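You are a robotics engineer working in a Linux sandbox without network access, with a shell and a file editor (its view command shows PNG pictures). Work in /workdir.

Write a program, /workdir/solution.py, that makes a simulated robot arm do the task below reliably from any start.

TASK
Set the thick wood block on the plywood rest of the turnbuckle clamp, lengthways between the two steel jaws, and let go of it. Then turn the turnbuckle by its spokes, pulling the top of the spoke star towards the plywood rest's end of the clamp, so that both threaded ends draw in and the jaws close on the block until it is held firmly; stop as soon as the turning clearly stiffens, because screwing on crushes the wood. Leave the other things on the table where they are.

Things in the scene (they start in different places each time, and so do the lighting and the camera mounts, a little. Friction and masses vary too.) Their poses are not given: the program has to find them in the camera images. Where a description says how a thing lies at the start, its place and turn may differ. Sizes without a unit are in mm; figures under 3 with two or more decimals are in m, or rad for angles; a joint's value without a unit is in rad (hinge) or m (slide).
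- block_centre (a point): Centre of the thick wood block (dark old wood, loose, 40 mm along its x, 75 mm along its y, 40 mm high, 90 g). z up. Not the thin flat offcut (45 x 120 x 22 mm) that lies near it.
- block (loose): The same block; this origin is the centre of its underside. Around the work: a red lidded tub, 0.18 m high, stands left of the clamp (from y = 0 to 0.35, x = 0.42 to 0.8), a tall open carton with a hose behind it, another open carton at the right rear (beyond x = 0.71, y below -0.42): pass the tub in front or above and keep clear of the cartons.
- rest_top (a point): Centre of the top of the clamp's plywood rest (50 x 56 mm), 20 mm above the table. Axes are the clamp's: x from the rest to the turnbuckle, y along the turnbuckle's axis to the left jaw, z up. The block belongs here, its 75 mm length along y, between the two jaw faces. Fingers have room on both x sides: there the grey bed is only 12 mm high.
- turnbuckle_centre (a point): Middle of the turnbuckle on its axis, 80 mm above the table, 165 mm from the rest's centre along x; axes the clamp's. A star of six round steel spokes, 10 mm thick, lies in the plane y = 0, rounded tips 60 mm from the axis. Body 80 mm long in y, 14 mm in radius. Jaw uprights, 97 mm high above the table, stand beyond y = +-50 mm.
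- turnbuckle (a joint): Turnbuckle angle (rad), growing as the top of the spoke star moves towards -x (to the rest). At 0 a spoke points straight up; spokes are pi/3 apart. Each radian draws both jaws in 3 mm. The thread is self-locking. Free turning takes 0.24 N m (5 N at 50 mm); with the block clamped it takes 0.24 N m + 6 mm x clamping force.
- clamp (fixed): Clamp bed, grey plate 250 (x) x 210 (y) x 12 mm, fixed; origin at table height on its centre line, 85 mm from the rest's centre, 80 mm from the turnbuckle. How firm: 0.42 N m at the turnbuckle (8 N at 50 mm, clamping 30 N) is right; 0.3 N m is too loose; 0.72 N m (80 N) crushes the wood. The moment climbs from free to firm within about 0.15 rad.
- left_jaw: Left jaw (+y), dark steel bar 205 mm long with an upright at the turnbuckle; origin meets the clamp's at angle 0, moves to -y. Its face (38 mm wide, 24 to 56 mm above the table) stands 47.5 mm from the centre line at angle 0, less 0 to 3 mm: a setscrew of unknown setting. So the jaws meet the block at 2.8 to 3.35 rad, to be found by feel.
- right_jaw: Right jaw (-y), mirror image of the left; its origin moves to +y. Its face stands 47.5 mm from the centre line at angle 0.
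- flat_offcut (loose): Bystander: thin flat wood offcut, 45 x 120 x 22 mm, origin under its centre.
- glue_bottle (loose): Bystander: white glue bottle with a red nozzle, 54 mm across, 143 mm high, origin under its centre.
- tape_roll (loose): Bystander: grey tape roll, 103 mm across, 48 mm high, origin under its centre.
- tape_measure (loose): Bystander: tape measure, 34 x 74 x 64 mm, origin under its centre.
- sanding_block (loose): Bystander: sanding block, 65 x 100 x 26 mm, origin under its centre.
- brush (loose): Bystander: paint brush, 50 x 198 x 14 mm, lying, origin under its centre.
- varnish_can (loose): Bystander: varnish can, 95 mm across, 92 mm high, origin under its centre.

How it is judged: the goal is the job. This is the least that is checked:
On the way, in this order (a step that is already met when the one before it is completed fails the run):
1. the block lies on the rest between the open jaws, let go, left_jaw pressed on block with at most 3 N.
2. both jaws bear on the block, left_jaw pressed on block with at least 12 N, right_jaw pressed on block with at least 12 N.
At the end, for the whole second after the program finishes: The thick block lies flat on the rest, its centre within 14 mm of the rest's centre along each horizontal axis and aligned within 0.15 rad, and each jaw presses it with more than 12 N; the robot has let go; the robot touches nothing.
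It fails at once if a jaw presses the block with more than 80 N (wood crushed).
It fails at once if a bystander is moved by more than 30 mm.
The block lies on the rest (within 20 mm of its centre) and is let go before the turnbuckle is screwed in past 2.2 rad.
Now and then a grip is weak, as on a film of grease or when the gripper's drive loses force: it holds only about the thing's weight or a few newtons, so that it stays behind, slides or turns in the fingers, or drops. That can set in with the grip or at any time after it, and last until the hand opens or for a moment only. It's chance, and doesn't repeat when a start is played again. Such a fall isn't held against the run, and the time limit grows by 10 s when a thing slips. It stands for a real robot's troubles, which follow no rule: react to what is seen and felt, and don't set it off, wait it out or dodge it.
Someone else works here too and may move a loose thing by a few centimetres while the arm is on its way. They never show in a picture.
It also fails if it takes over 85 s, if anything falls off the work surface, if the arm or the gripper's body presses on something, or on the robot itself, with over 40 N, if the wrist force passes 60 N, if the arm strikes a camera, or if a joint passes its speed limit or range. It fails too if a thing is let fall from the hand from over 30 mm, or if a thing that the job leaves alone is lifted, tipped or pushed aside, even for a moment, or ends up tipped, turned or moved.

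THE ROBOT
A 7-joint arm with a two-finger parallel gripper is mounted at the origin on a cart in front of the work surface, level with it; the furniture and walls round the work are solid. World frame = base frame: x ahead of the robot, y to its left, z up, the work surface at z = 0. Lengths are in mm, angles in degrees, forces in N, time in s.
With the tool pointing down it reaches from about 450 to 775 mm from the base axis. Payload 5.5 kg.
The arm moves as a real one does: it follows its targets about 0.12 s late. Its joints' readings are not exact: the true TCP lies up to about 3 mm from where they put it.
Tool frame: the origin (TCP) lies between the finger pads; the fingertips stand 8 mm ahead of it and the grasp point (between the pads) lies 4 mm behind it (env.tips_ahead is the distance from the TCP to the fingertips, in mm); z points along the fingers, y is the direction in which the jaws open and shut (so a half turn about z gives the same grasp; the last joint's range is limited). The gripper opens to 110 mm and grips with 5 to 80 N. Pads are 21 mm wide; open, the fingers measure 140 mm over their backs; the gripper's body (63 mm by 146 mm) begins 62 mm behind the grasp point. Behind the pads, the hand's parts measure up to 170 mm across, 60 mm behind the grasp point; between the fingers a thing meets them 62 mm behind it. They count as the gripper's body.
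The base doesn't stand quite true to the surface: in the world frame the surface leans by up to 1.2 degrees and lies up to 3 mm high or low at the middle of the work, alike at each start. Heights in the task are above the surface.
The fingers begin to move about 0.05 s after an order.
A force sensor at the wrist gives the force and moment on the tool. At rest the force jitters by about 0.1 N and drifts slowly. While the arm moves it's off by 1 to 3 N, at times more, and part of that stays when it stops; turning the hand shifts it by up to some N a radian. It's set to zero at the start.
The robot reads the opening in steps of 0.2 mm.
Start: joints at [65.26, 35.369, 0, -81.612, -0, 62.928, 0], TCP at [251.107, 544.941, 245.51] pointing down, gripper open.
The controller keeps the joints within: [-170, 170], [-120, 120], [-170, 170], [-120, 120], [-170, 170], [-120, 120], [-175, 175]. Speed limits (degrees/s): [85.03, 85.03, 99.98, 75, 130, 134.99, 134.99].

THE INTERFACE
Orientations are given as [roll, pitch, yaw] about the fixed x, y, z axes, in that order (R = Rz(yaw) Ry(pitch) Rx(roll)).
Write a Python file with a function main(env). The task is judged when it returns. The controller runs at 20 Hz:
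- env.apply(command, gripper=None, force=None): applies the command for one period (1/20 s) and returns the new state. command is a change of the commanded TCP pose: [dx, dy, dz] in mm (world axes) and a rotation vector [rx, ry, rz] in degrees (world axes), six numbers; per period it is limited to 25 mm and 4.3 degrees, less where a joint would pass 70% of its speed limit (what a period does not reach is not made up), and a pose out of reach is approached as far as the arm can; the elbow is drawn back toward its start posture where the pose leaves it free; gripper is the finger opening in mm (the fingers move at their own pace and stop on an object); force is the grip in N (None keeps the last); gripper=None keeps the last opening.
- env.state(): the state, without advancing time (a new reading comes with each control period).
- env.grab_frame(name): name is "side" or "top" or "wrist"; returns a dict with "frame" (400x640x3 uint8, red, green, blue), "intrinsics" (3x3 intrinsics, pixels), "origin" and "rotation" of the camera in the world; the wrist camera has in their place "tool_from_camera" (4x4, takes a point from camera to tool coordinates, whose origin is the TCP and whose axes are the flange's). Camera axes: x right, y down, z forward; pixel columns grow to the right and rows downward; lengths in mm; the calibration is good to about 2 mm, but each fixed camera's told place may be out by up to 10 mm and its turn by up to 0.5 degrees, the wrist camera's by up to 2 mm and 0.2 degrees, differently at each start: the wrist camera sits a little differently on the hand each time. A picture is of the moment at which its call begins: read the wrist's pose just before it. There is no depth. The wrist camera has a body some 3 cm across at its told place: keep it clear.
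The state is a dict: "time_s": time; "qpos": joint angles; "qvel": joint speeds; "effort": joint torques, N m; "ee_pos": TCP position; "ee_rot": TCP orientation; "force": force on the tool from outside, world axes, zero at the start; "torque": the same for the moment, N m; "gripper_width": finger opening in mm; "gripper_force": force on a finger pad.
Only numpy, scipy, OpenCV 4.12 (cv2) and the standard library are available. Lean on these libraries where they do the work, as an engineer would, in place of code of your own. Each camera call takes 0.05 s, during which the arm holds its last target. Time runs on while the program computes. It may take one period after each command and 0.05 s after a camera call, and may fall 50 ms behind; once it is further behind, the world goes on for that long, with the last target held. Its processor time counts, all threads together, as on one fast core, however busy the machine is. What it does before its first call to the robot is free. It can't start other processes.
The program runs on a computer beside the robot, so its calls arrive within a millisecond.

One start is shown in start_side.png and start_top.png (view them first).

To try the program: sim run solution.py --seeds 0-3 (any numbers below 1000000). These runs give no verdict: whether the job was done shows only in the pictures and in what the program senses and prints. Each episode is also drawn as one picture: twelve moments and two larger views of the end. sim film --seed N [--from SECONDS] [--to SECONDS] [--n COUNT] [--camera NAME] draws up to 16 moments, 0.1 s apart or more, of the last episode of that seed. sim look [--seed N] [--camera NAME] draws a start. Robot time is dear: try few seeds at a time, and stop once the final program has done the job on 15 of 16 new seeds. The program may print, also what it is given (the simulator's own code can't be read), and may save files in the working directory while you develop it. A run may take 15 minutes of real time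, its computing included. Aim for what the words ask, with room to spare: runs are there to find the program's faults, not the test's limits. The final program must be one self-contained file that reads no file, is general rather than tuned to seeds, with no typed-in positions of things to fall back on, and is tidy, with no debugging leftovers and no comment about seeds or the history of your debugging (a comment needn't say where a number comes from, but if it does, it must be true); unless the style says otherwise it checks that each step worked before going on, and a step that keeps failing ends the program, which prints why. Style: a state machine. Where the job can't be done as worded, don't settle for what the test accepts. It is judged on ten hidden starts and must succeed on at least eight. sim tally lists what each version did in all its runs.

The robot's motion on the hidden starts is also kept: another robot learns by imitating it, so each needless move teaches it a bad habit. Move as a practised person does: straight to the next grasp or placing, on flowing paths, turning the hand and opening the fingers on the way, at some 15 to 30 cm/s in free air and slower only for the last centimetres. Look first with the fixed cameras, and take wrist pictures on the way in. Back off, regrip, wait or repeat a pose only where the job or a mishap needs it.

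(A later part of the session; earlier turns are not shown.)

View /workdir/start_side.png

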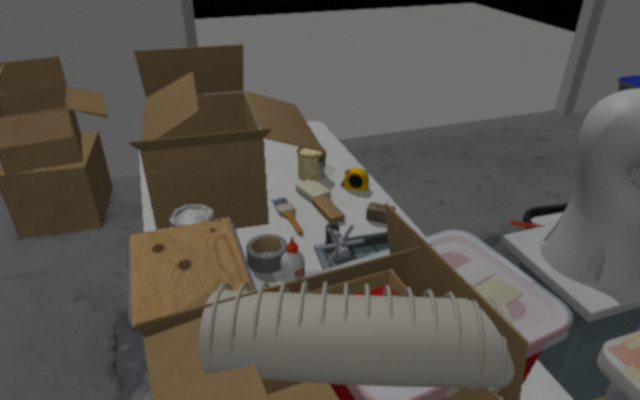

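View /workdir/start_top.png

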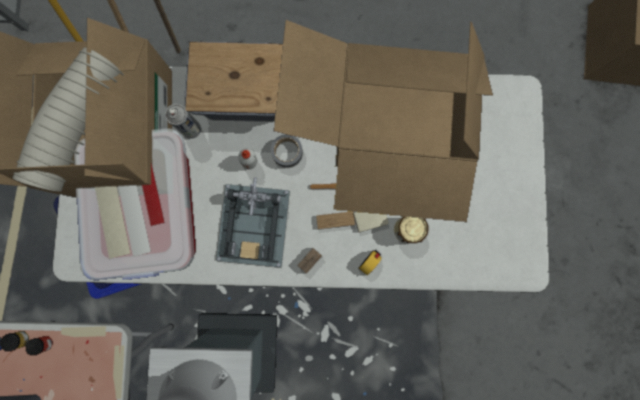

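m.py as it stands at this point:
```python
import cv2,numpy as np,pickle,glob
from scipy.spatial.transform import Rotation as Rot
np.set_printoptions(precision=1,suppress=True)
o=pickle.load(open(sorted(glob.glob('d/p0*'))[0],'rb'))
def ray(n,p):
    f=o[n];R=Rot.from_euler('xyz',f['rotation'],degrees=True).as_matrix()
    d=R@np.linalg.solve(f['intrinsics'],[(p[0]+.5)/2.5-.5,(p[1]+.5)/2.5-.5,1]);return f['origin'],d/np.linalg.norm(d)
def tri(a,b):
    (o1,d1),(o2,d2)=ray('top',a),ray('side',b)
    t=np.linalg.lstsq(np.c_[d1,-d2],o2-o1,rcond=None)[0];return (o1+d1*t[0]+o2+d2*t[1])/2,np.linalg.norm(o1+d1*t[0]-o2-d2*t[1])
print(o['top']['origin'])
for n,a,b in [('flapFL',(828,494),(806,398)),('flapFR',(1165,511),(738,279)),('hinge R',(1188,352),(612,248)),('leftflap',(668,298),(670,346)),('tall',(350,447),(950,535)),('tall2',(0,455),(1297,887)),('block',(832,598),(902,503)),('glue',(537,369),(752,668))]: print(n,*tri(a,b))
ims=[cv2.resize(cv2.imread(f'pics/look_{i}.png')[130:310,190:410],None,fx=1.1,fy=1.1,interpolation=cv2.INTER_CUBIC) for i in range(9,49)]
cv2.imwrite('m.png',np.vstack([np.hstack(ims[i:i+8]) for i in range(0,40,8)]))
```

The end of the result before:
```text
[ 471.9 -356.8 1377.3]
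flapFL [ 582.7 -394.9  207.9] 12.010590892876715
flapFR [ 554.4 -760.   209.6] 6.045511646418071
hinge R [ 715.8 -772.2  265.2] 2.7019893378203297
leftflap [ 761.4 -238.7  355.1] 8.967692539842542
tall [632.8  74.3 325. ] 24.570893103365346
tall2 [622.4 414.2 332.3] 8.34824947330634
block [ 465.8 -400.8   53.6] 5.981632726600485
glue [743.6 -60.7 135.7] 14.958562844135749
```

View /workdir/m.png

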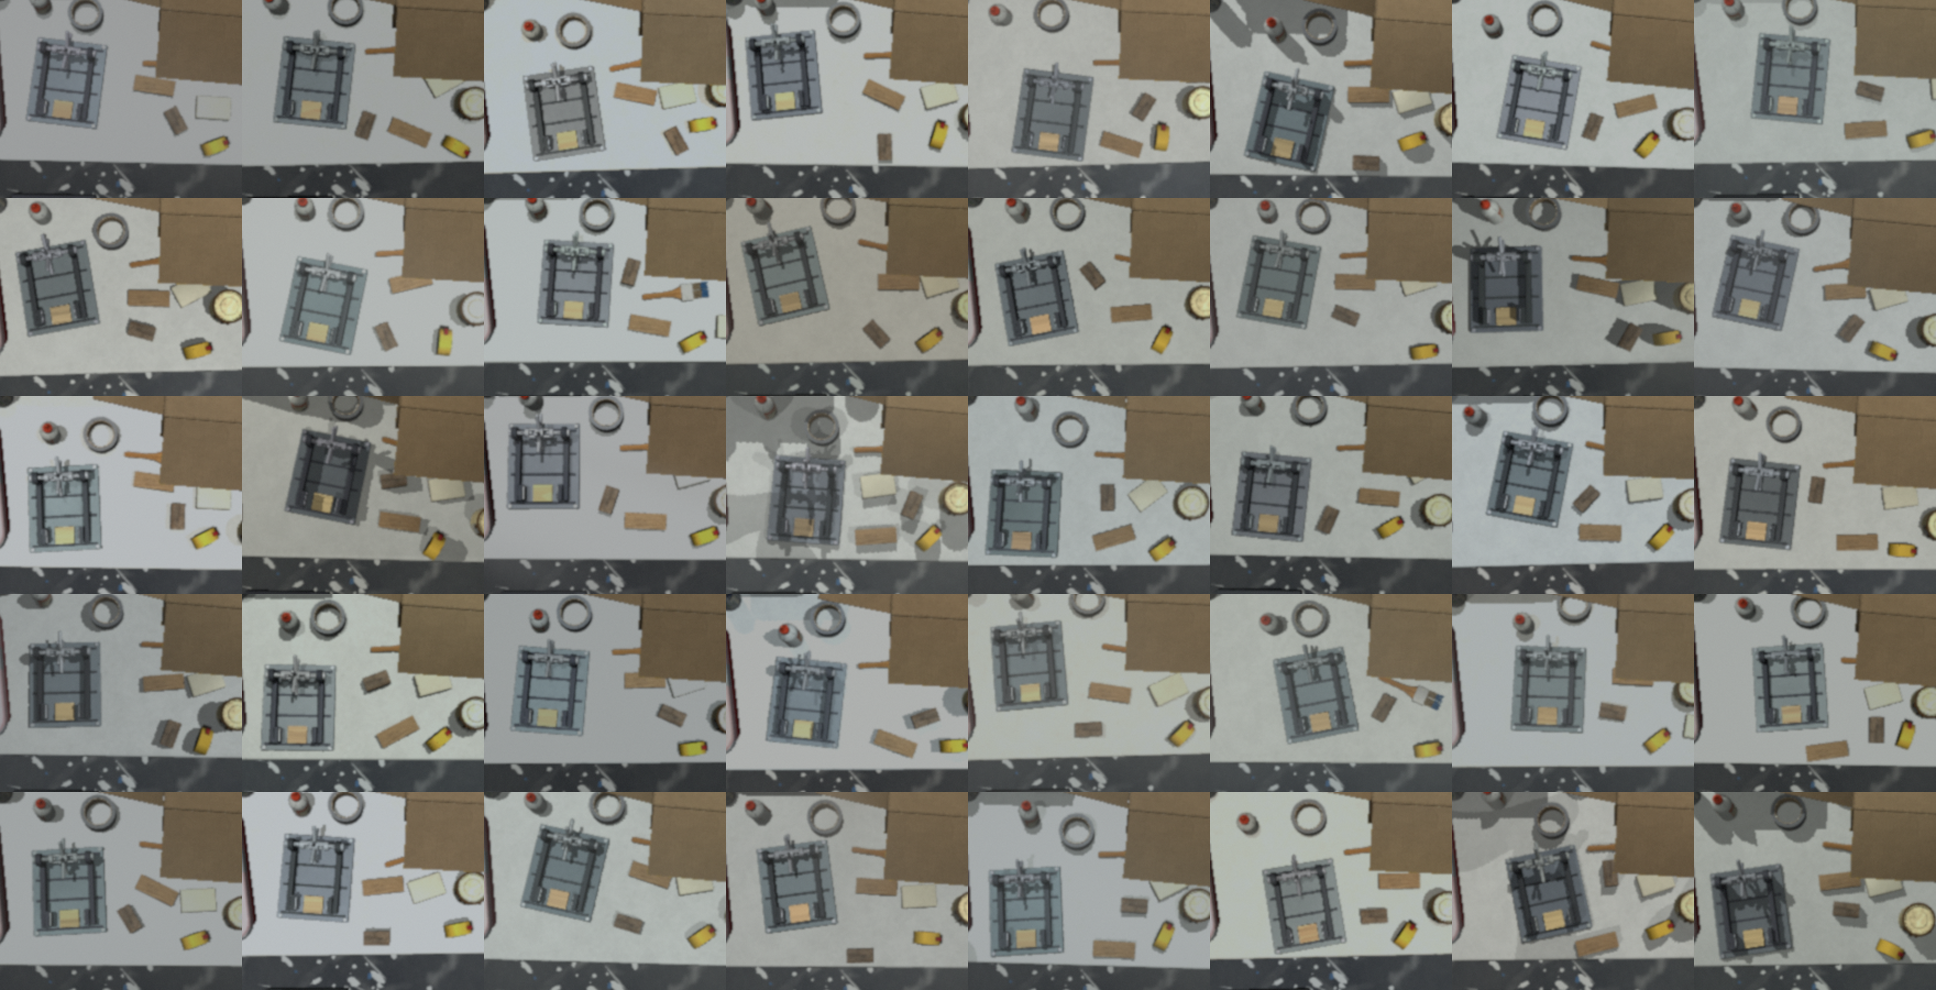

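```bash
cd /workdir; mkdir -p tops; for i in 1 2 3 4 5 6; do cp pics/look_$i.png tops/$((i-1)).png; done; for i in $(seq 9 48); do cp pics/look_$i.png tops/$((i-3)).png; done
cat > m.py <<'E'
import cv2,numpy as np
np.set_printoptions(precision=2,suppress=True)
# montage coordinates of block / offcut
B={0:(176,121),1:(365,124),2:(676,141),3:(885,147),4:(1143,106),5:(1366,163),6:(1592,126),8:(141,330),9:(385,335),11:(876,333),14:(1623,334),17:(393,481),19:(912,503),24:(167,734),38:(1609,873),39:(1846,910),32:(130,918)}
O={0:(154,86),1:(409,132),2:(635,94),3:(883,95),4:(1121,144),5:(1368,95),6:(1635,105),8:(148,298),9:(405,284),11:(897,283),14:(1596,286),17:(400,521),19:(876,535),24:(163,683),38:(1596,943),39:(1838,882),32:(157,889)}
for k in B:
    im=cv2.imread(f'tops/{k+6}.png')[...,::-1].astype(float)
    w=np.median(im[215:275,290:520].reshape(-1,3),0)
    def c(p):
        x=int((p[0]%242)/1.1+190);y=int((p[1]%198)/1.1+130);v=im[y-2:y+3,x-2:x+3].mean((0,1))/w
        return np.array([v[1],np.log(v[0]/v[1]),np.log(v[1]/v[2])])
    v=im[160:180,360:440].mean((0,1))/w
    print(k+6,w,c(B[k]),c(O[k]),np.array([v[1],np.log(v[0]/v[1]),np.log(v[1]/v[2])]))
E
python3 m.py
cat > p1.py <<'E'
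import numpy as np,pickle,time
from scipy.spatial.transform import Rotation as Rot
from scipy.interpolate import CubicSpline
def main(env):
    s=env.state(); o={'top':env.grab_frame('top'),'side':env.grab_frame('side'),'w':[],'log':[]}
    cur=np.r_[s['ee_pos'],s['ee_rot'][2]%360]
    def go(pts,v=250,shots=0,g=None):
        nonlocal cur
        P=np.vstack([cur]+pts); d=np.r_[0,np.cumsum(np.linalg.norm(np.diff(P,axis=0)*[1,1,1,3],axis=1))]
        cs=CubicSpline(d,P,bc_type='natural'); n=int(d[-1]/v*20*1.3)+4
        for i in range(1,n+1):
            u=i/n; u=(1-np.cos(np.pi*u))/4+u/2; p=cs(u*d[-1]); e=p-cur; cur=p
            s=env.apply([*e[:3],0,0,e[3]],gripper=g); o['log'].append((cur,s))
            if shots and i%shots==0 and cur[1]<80: shot()
    def shot():
        s=env.state(); o['w'].append((s,env.grab_frame('wrist')))
    def wait(n):
        for i in range(n): s=env.apply([0]*6); o['log'].append((cur,s))
    go([[400,320,260,245],[470,60,260,255],[470,-150,220,270],[450,-280,170,270]],shots=5); wait(8); shot()
    go([[460,-150,150,270]],g=40);wait(8);shot()
    go([[580,-150,180,270]],g=0);wait(8);shot()
    go([[580,-150,180,180]],g=0);wait(8);shot()
    o['side2']=env.grab_frame('side')
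    go([[480,-150,200,180]],g=80);wait(8);shot()
    o['side3']=env.grab_frame('side')
    pickle.dump(o,open('d/p1_%d.pkl'%(time.time()*1000%1e9),'wb'))
E
sim run p1.py --seeds 25; ls d
```

```text
6 [156. 158. 158.] [0.55 0.1  0.12] [0.69 0.16 0.23] [0.55 0.17 0.25]
7 [158. 161. 160.] [0.46 0.14 0.17] [0.6  0.19 0.29] [0.51 0.17 0.28]
8 [178. 186. 188.] [0.5  0.19 0.21] [0.65 0.24 0.33] [0.53 0.17 0.26]
9 [180. 184. 181.] [0.47 0.13 0.16] [0.61 0.19 0.28] [0.52 0.17 0.27]
10 [175. 177. 171.] [0.5  0.12 0.11] [0.61 0.17 0.21] [0.57 0.17 0.23]
11 [163. 166. 162.] [0.47 0.13 0.14] [0.61 0.19 0.26] [0.57 0.17 0.25]
12 [177. 183. 179.] [0.45 0.14 0.13] [0.6  0.19 0.27] [0.52 0.19 0.26]
14 [177. 179. 173.] [0.44 0.13 0.14] [0.58 0.19 0.26] [0.56 0.17 0.24]
15 [178. 183. 181.] [0.56 0.12 0.12] [0.68 0.18 0.24] [0.55 0.17 0.25]
17 [156. 155. 144.] [0.5  0.11 0.1 ] [0.62 0.18 0.21] [0.55 0.16 0.23]
20 [157. 161. 156.] [0.4  0.04 0.04] [0.52 0.19 0.26] [0.53 0.16 0.23]
23 [147. 148. 140.] [0.48 0.13 0.13] [0.63 0.19 0.26] [0.57 0.17 0.24]
25 [180. 183. 177.] [0.52 0.1  0.11] [0.64 0.17 0.22] [0.53 0.16 0.22]
30 [158. 163. 162.] [0.45 0.12 0.13] [0.59 0.18 0.25] [0.53 0.17 0.25]
44 [170. 172. 166.] [0.45 0.14 0.13] [0.6  0.2  0.26] [0.52 0.18 0.25]
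45 [152. 156. 150.] [0.47 0.13 0.14] [0.61 0.19 0.26] [0.56 0.17 0.25]
38 [160. 164. 165.] [0.52 0.12 0.15] [0.65 0.18 0.26] [0.54 0.17 0.26]
seed 25: ran (13.0 s)
  peaks (forces smoothed over 0.04 s; joint_speed as a share of its limit): {'wrist_N': 3.41, 'joint_speed': 0.48}
seed 25 drawn, picture: /workdir/pics/film_3_25.png
1 run
p0_18902937.pkl
p0_18903201.pkl
p1_219541963.pkl
```

```bash
cd /workdir; cat > m.py <<'E'
import cv2,numpy as np,pickle,glob
np.set_printoptions(precision=2,suppress=True,linewidth=200)
o=pickle.load(open(sorted(glob.glob('d/p1*'))[0],'rb'))
ims=[f['frame'][...,::-1] for s,f in o['w']]
for s,f in o['w']: print(s['time_s'],s['ee_pos'],s['ee_rot'])
ims+= [o['side2']['frame'][...,::-1],o['side3']['frame'][...,::-1]]
while len(ims)%3: ims.append(ims[0]*0)
cv2.imwrite('m.png',np.vstack([np.hstack(ims[i:i+3]) for i in range(0,len(ims),3)]))
for c,s in o['log'][::3]: print('%.2f'%s['time_s'],c,s['ee_pos']-c[:3],s['force'],s['torque'],s['gripper_width'],s['gripper_force'])
E
python3 m.py; python3 -c "import matplotlib"
```

View /workdir/m.png

View /workdir/pics/film_3_25.png

```text
2.85 [465.27  98.3  262.41] [-180.      0.09 -107.49]
3.15 [472.04  40.51 258.18] [-180.      0.09 -103.49]
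3.45 [475.3  -14.91 251.25] [-180.      0.09  -98.99]
3.75 [475.51 -67.15 241.76] [-180.      0.09  -94.78]
4.05 [ 473.21 -115.6   230.11] [-179.99    0.09  -91.58]
4.35 [ 469.04 -159.45  216.84] [-180.      0.09  -89.75]
4.65 [ 463.82 -198.34  203.  ] [-180.      0.09  -89.18]
4.95 [ 458.43 -232.08  189.8 ] [-180.      0.09  -89.3 ]
5.25 [ 453.51 -260.51  178.14] [-180.      0.09  -89.68]
5.8 [ 450.   -279.99  170.  ] [180.     0.09 -90.  ]
7.1 [ 460.   -150.02  150.01] [-180.      0.09  -90.  ]
8.35 [ 579.99 -150.    179.99] [-180.      0.09  -90.  ]
10.4 [ 580.   -149.99  179.99] [ 180.      0.09 -179.99]
11.6 [ 480.02 -150.    200.01] [ 180.      0.09 -180.  ]
0.15 [254.02 541.14 245.78 245.23] [-2.8   3.7  -0.27] [-0.35  1.47  0.04] [ 0.09  0.06 -0.01] 110.594 0.0
0.30 [263.63 528.59 246.68 245.12] [-6.69  8.69 -0.65] [-1.15  0.51  0.92] [ 0.03  0.03 -0.  ] 110.594 0.0
0.45 [274.5  514.34 247.71 245.  ] [-7.7  10.15 -0.74] [0.6  1.02 0.73] [ 0.01  0.01 -0.01] 110.594 0.0
0.60 [286.55 498.4  248.85 244.87] [-8.53 11.38 -0.8 ] [0.15 1.06 0.06] [ 0.02 -0.01  0.01] 110.594 0.0
0.75 [299.69 480.77 250.09 244.74] [-9.27 12.59 -0.87] [-0.28  0.63  0.08] [0.02 0.01 0.01] 110.594 0.0
0.90 [313.77 461.45 251.43 244.63] [-9.92 13.78 -0.94] [-0.53  0.36  0.04] [ 0.01  0.   -0.  ] 110.594 0.0
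1.05 [328.61 440.46 252.85 244.54] [-10.43  14.98  -0.99] [ 0.62 -0.22  0.98] [ 0.02  0.01 -0.  ] 110.594 0.0
1.20 [343.97 417.8  254.34 244.49] [-10.78  16.17  -1.05] [-0.38  0.13 -0.19] [ 0.01 -0.    0.  ] 110.594 0.0
1.35 [359.58 393.45 255.87 244.49] [-10.93  17.37  -1.07] [-0.73  0.81 -0.32] [ 0.01 -0.   -0.  ] 110.594 0.0
1.50 [375.12 367.41 257.42 244.59] [-10.86  18.58  -1.08] [-0.22  0.98  1.02] [ 0.02 -0.   -0.  ] 110.594 0.0
1.65 [390.23 339.67 258.97 244.79] [-10.54  19.78  -1.08] [-0.37  0.82  0.25] [ 0.01 -0.   -0.  ] 110.594 0.0
1.80 [404.56 310.21 260.49 245.13] [-9.94 21.   -1.06] [-0.38  0.51  0.12] [ 0.01 -0.01  0.  ] 110.594 0.0
1.95 [417.77 279.11 261.91 245.64] [-9.15 22.15 -0.99] [0.28 1.13 1.09] [ 0.   -0.02 -0.  ] 110.594 0.0
2.10 [429.73 246.6  263.11 246.35] [-8.24 23.14 -0.83] [ 0.54 -0.25 -0.19] [ 0.01 -0.01  0.01] 110.594 0.0
2.25 [440.34 212.95 263.96 247.3 ] [-7.25 23.94 -0.57] [0.23 0.38 1.04] [ 0.   -0.03 -0.01] 110.594 0.0
2.40 [449.53 178.48 264.3  248.52] [-6.24 24.51 -0.22] [ 0.88 -0.75  0.81] [-0.   -0.01 -0.01] 110.594 0.0
2.55 [457.26 143.52 264.01 250.04] [-5.2  24.85  0.24] [-0.53  0.54 -0.36] [-0.01 -0.01  0.  ] 110.594 0.0
2.70 [463.56 108.41 262.95 251.88] [-4.19 24.94  0.78] [ 0.33 -0.05  0.32] [ 0.   -0.01  0.  ] 110.594 0.0
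2.85 [468.45  73.5  261.01 254.06] [-3.18 24.79  1.4 ] [ 0.26 -1.19  0.2 ] [-0.01 -0.02  0.  ] 110.594 0.0
3.05 [472.02  39.14 258.12 256.57] [-2.14 23.03  1.99] [-0.49  1.26  0.09] [0.07 0.   0.  ] 110.594 0.0
3.25 [474.33   5.59 254.25 259.28] [-0.92 16.28  1.98] [-0.89 -0.59 -0.59] [-0.02 -0.01 -0.  ] 110.594 0.0
3.40 [475.47 -26.96 249.41 262.  ] [-0.55 22.61  3.4 ] [0.05 0.83 0.71] [ 0.   -0.01 -0.  ] 110.594 0.0
3.60 [475.54 -58.31 243.67 264.53] [ 0.14 19.    3.56] [0.97 2.75 0.66] [ 0.12 -0.    0.01] 110.594 0.0
3.75 [474.68 -88.3  237.12 266.74] [ 0.83 21.15  4.64] [-0.77  0.49  0.34] [-0.01 -0.01 -0.  ] 110.594 0.0
3.95 [ 473.01 -116.78  229.85  268.51] [ 1.31 19.02  4.9 ] [-0.37  0.75 -0.27] [ 0.05 -0.02 -0.01] 110.594 0.0
4.15 [ 470.67 -143.61  222.02  269.77] [ 1.2  12.95  3.89] [-0.28 -0.39  0.88] [-0.02 -0.01 -0.01] 110.594 0.0
4.30 [ 467.81 -168.69  213.78  270.5 ] [ 2.15 17.38  5.75] [-0.06  0.46  0.88] [-0.01 -0.02  0.01] 110.594 0.0
4.50 [ 464.66 -191.96  205.42  270.8 ] [ 1.99 14.04  5.09] [0.76 1.19 0.8 ] [ 0.07 -0.03 -0.01] 110.594 0.0
4.65 [ 461.4  -213.39  197.23  270.83] [ 2.42 15.05  5.77] [-0.28  0.3   0.26] [-0.01 -0.   -0.01] 110.594 0.0
4.85 [ 458.2  -232.93  189.45  270.7 ] [ 2.24 13.    5.2 ] [ 0.37 -0.12  0.36] [ 0.03 -0.02  0.01] 110.594 0.0
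5.05 [ 455.19 -250.56  182.24  270.48] [1.41 8.44 3.49] [-0.25  0.02  0.26] [-0.02  0.01 -0.01] 110.594 0.0
5.20 [ 452.44 -266.25  175.74  270.23] [ 1.98 10.84  4.51] [-0.57  0.49  0.32] [-0.02 -0.01  0.  ] 110.594 0.0
5.40 [ 450. -280.  170.  270.] [1.46 8.22 3.44] [0.54 1.1  0.27] [ 0.03 -0.01  0.  ] 110.594 0.0
5.55 [ 450. -280.  170.  270.] [0.07 0.77 0.33] [-0.15 -0.59 -0.21] [-0.06  0.02 -0.01] 110.594 0.0
5.70 [ 450. -280.  170.  270.] [-0.    0.05  0.02] [ 0.01 -0.17  0.37] [-0.01 -0.   -0.01] 110.594 0.0
5.90 [ 450.34 -275.62  169.33  270.  ] [-0.31 -4.24  0.66] [-0.52 -1.5   0.41] [-0.11 -0.    0.01] 110.594 0.0
6.05 [ 451.83 -256.22  166.34  270.  ] [ -1.05 -13.76   2.09] [-0.91 -0.26 -0.33] [-0.1  -0.01 -0.  ] 65.098 0.0
6.20 [ 453.87 -229.63  162.25  270.  ] [ -1.34 -18.89   2.9 ] [-0.35  0.1   0.08] [-0.06 -0.01 -0.01] 41.14 0.0
6.35 [ 456.13 -200.37  157.75  270.  ] [ -1.42 -20.63   3.17] [ 0.27  0.01 -0.92] [-0.01 -0.01  0.01] 39.93 0.0
6.50 [ 458.17 -173.78  153.66  270.  ] [ -1.26 -18.63   2.87] [-0.56  0.36  0.49] [ 0.03 -0.02 -0.01] 39.93 0.0
6.65 [ 459.66 -154.38  150.67  270.  ] [ -0.91 -13.49   2.09] [-0.18  0.01 -0.36] [ 0.04 -0.02 -0.02] 39.93 0.0
6.80 [ 460. -150.  150.  270.] [-0.08 -2.45  0.43] [ 0.19  2.17 -0.04] [ 0.11 -0.02  0.01] 39.93 0.0
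6.95 [ 460. -150.  150.  270.] [ 0.   -0.13  0.03] [-0.22 -0.01  0.26] [ 0.01 -0.01  0.  ] 39.93 0.0
7.10 [ 460. -150.  150.  270.] [ 0.   -0.02  0.01] [-0.04  0.01  0.42] [-0.01 -0.    0.  ] 39.93 0.0
7.30 [ 476.31 -150.    154.08  270.  ] [-11.26  -0.02  -2.8 ] [-1.35  0.03 -0.12] [-0.02  0.09  0.  ] 14.278 0.0
7.45 [ 501.02 -150.    160.25  270.  ] [-17.5   -0.07  -4.41] [-1.5   0.28  0.03] [-0.01  0.04 -0.  ] 0.726 0.0
7.60 [ 529.6 -150.   167.4  270. ] [-20.07  -0.11  -5.04] [-0.27  0.41 -0.96] [-0.01  0.01  0.  ] 0.484 0.0
7.75 [ 556.21 -150.    174.05  270.  ] [-18.54  -0.09  -4.67] [ 0.11 -0.64 -0.09] [-0.   -0.04 -0.  ] 0.484 0.0
7.90 [ 575.67 -150.    178.92  270.  ] [-13.46  -0.05  -3.4 ] [ 0.71 -0.13  0.72] [-0.01 -0.07 -0.  ] 0.484 0.0
8.05 [ 580. -150.  180.  270.] [-2.45  0.02 -0.64] [ 2.22 -0.03  0.96] [-0.01 -0.14 -0.  ] 0.484 0.0
8.20 [ 580. -150.  180.  270.] [-0.17 -0.03 -0.07] [-0.16  0.    0.04] [-0.01 -0.02 -0.  ] 0.484 0.0
8.35 [ 580. -150.  180.  270.] [-0.01 -0.   -0.01] [-0.14  0.17  0.22] [-0.04 -0.02  0.  ] 0.484 0.0
8.55 [ 580.   -150.    180.    264.81] [-0.01 -0.02 -0.  ] [-0.41  0.14 -0.19] [-0.   -0.02  0.02] 0.484 0.0
8.70 [ 580.   -150.    180.    257.77] [-0.02 -0.01 -0.01] [-0.15 -0.54  0.55] [-0.01 -0.01  0.01] 0.484 0.0
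8.85 [ 580.   -150.    180.    249.12] [-0.01 -0.   -0.02] [ 0.65  0.1  -0.45] [-0.01 -0.02  0.01] 0.484 0.0
9.00 [ 580.   -150.    180.    239.24] [-0.01 -0.01 -0.02] [-0.06  0.51 -0.26] [-0.01 -0.01 -0.  ] 0.484 0.0
9.15 [ 580.   -150.    180.    228.61] [-0.02  0.   -0.03] [-0.07  0.23 -0.27] [-0.01 -0.01 -0.01] 0.484 0.0
9.30 [ 580.  -150.   180.   217.8] [-0.02 -0.   -0.03] [-0.16  0.12 -0.47] [-0.02  0.    0.02] 0.484 0.0
9.45 [ 580.   -150.    180.    207.36] [-0.01  0.   -0.02] [-0.42 -0.36  0.46] [-0.02 -0.01  0.  ] 0.484 0.0
9.60 [ 580.   -150.    180.    197.84] [-0.01  0.01 -0.01] [-0.32  0.42 -0.28] [-0.02 -0.02 -0.01] 0.484 0.0
9.75 [ 580.   -150.    180.    189.69] [-0.01  0.01 -0.01] [-0.5  -0.2  -0.52] [-0.01 -0.01 -0.01] 0.484 0.0
9.90 [ 580.   -150.    180.    183.24] [-0.    0.01 -0.01] [-0.39  0.74  0.07] [-0.   -0.01  0.  ] 0.484 0.0
10.05 [ 580. -150.  180.  180.] [ 0.    0.01 -0.01] [-0.55  0.57  0.36] [-0.03 -0.01 -0.02] 0.484 0.0
10.20 [ 580. -150.  180.  180.] [ 0.    0.02 -0.01] [-0.14  0.4  -0.1 ] [-0.02 -0.01  0.  ] 0.484 0.0
10.35 [ 580. -150.  180.  180.] [0.   0.01 0.  ] [-0.39  0.43  0.33] [-0.02 -0.02 -0.  ] 0.484 0.0
10.60 [ 570.38 -150.    181.92  180.  ] [ 7.97  0.04 -1.65] [ 1.56  0.22 -0.44] [-0.01 -0.13  0.  ] 9.68 0.0
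10.75 [ 547.99 -150.    186.4   180.  ] [15.83 -0.02 -3.2 ] [1.1  0.03 0.57] [-0.01 -0.06  0.  ] 65.58200000000001 0.0
10.90 [ 520.87 -150.    191.83  180.  ] [19.13 -0.1  -3.76] [0.2  0.17 0.84] [-0.02 -0.04  0.  ] 79.376 0.0
11.05 [ 496.17 -150.    196.77  180.  ] [17.31 -0.13 -3.35] [-0.63 -0.18 -0.32] [-0.02  0.02 -0.  ] 79.86 0.0
11.20 [ 480. -150.  200.  180.] [11.26 -0.09 -2.15] [-0.88  0.14 -0.06] [-0.03  0.06 -0.01] 80.102 0.0
11.35 [ 480. -150.  200.  180.] [ 1.05 -0.06 -0.13] [-0.9   0.58  0.17] [-0.01  0.05  0.01] 80.102 0.0
11.50 [ 480. -150.  200.  180.] [ 0.09 -0.01  0.01] [-0.13  0.31  0.35] [-0.01  0.01 -0.  ] 80.102 0.0
Traceback (most recent call last):
  File "<string>", line 1, in <module>
    import matplotlib
ModuleNotFoundError: No module named 'matplotlib'
```

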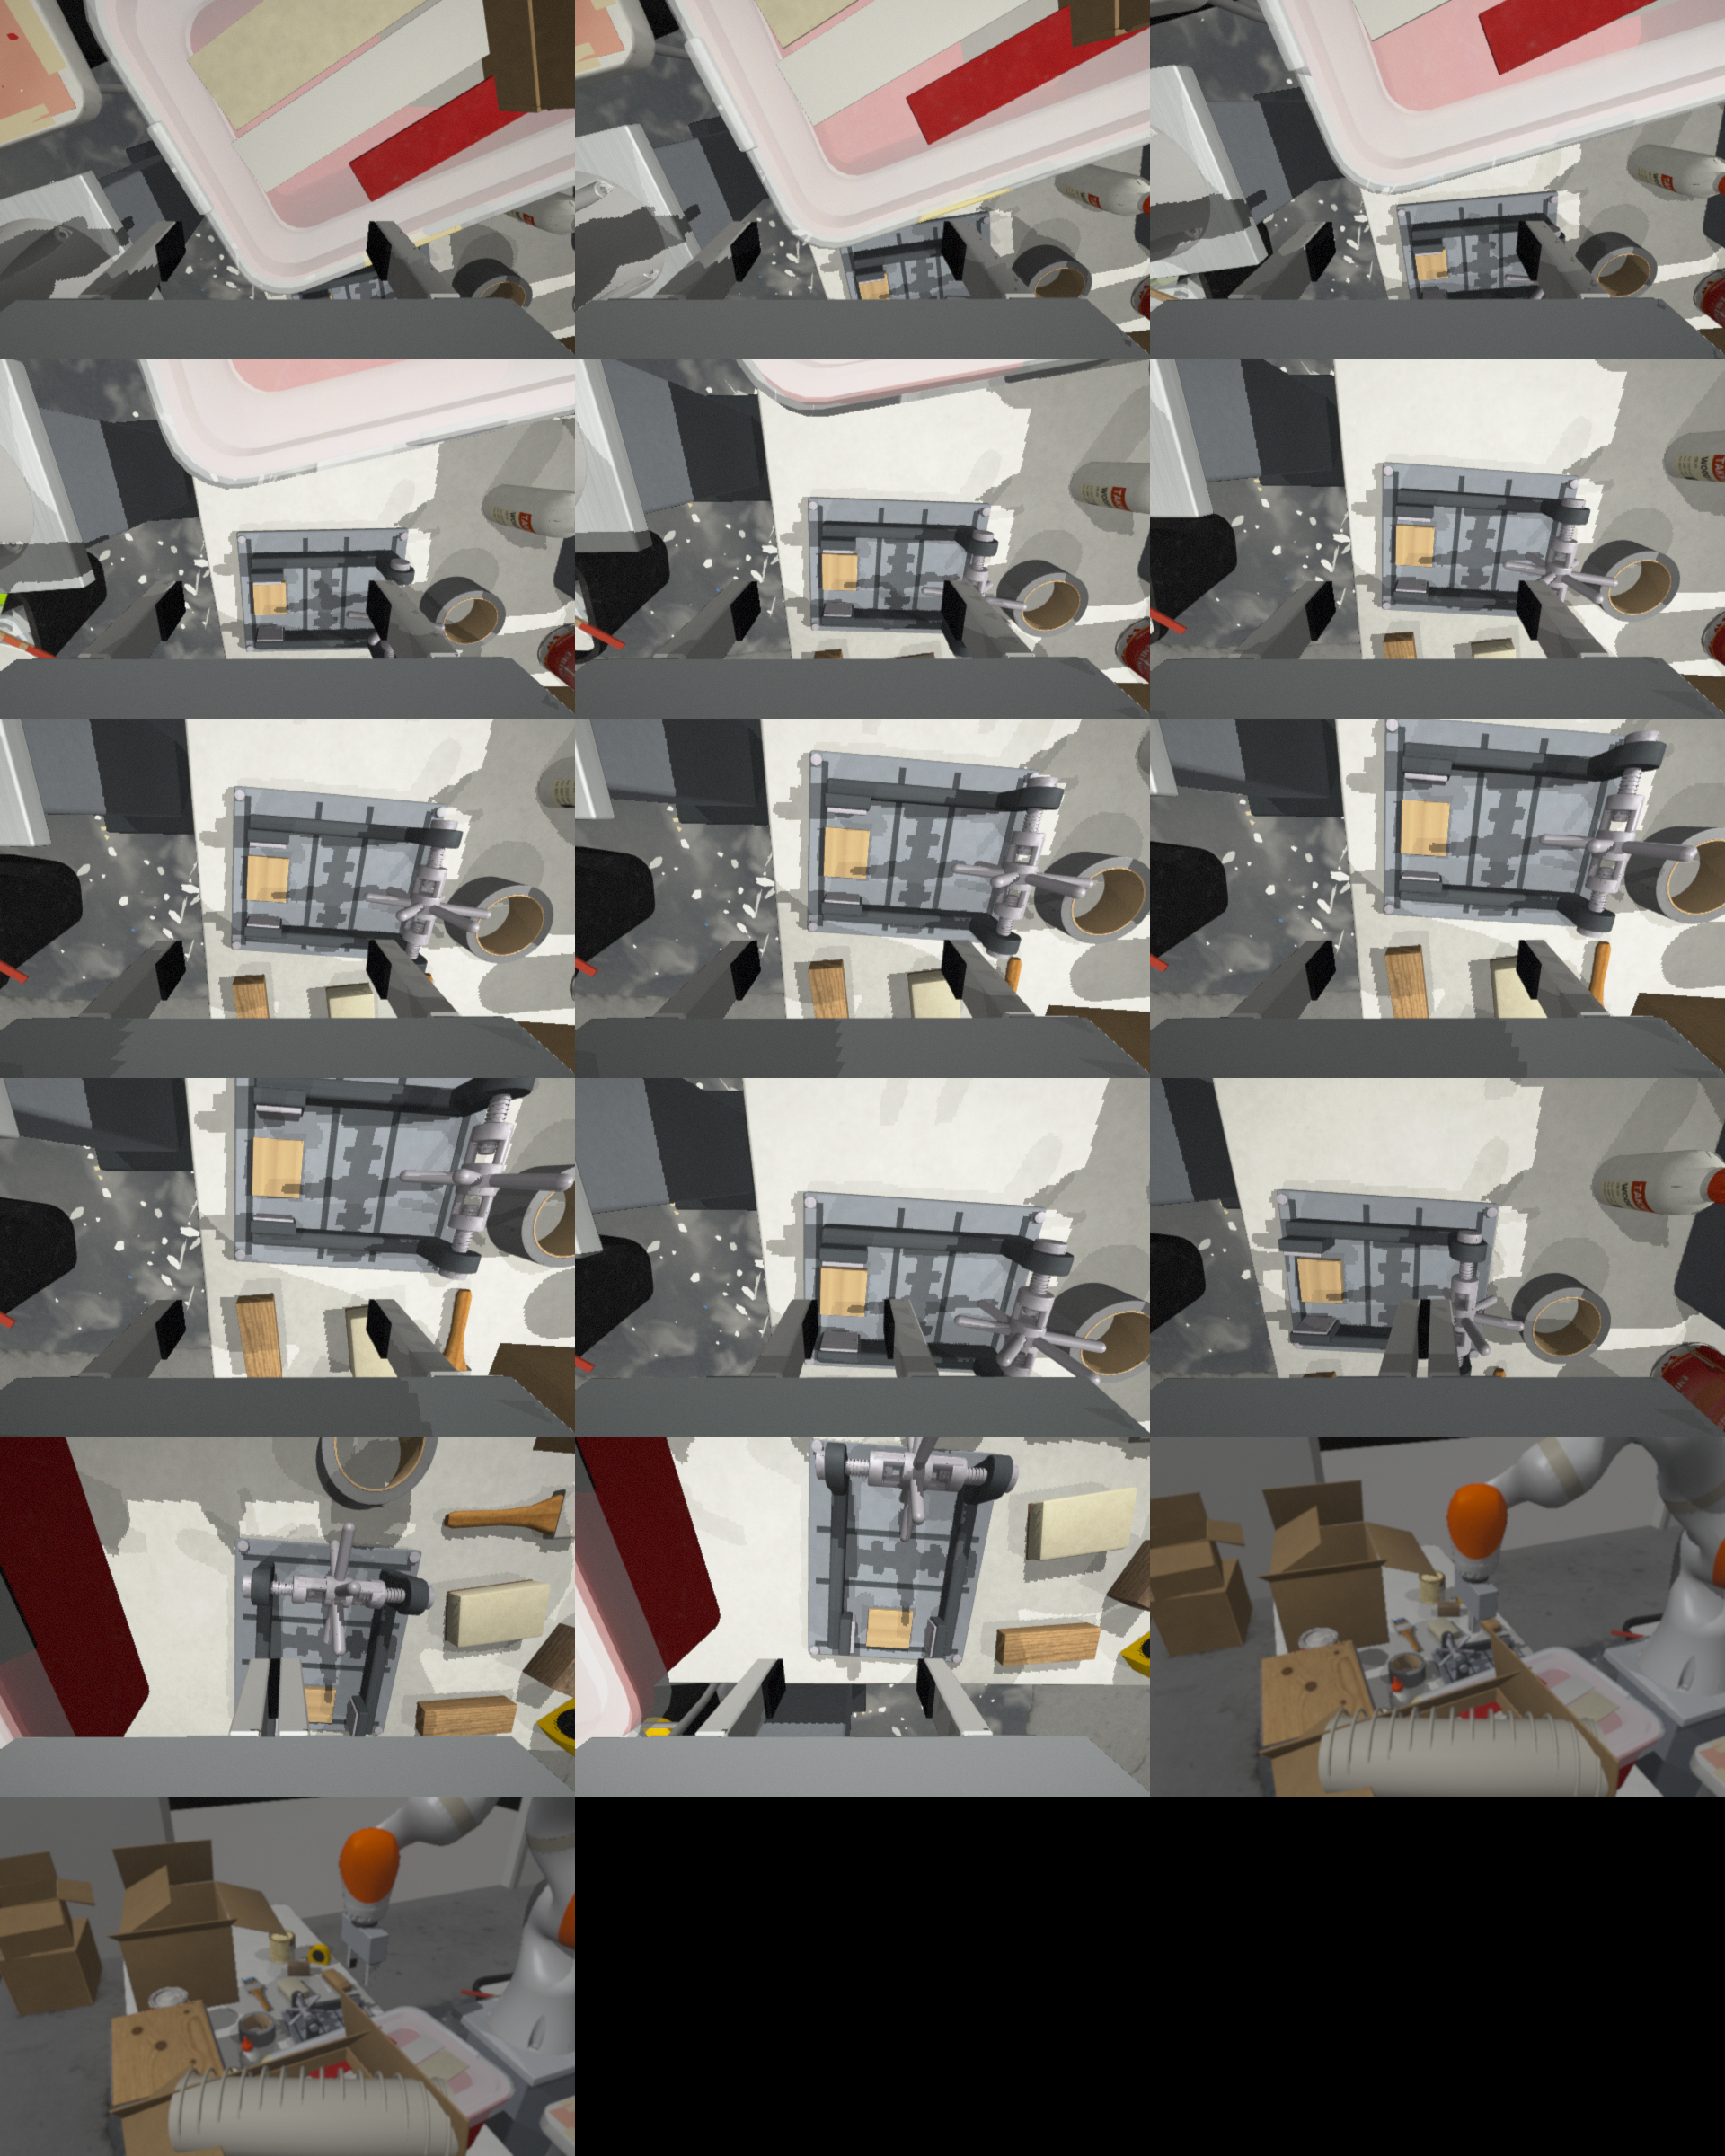

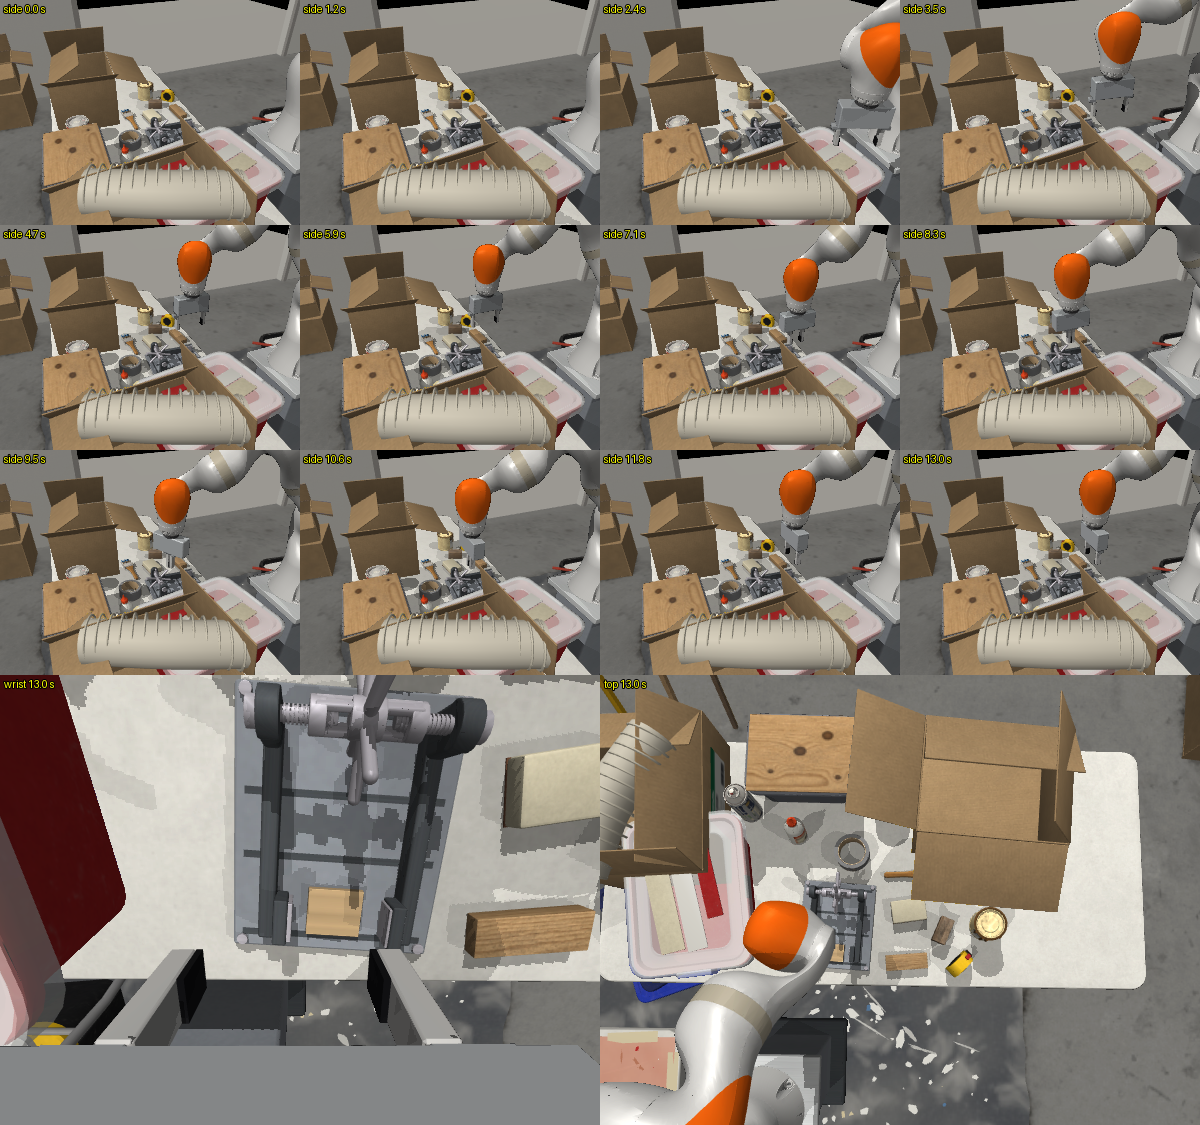

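```bash
cd /workdir; cat > m.py <<'E'
import cv2,numpy as np,pickle,glob
o=pickle.load(open(sorted(glob.glob('d/p1*'))[0],'rb'))
ims=[f['frame'][...,::-1] for s,f in o['w']]
up=lambda im,x,y:cv2.resize(im[y:y+300,x:x+320],None,fx=3,fy=3,interpolation=cv2.INTER_CUBIC)
cv2.imwrite('m.png',np.vstack([np.hstack([up(ims[7],240,10),up(ims[8],240,0)]),np.hstack([up(ims[11],130,100),up(ims[12],200,80)])]))
E
python3 m.py
```

View /workdir/m.png

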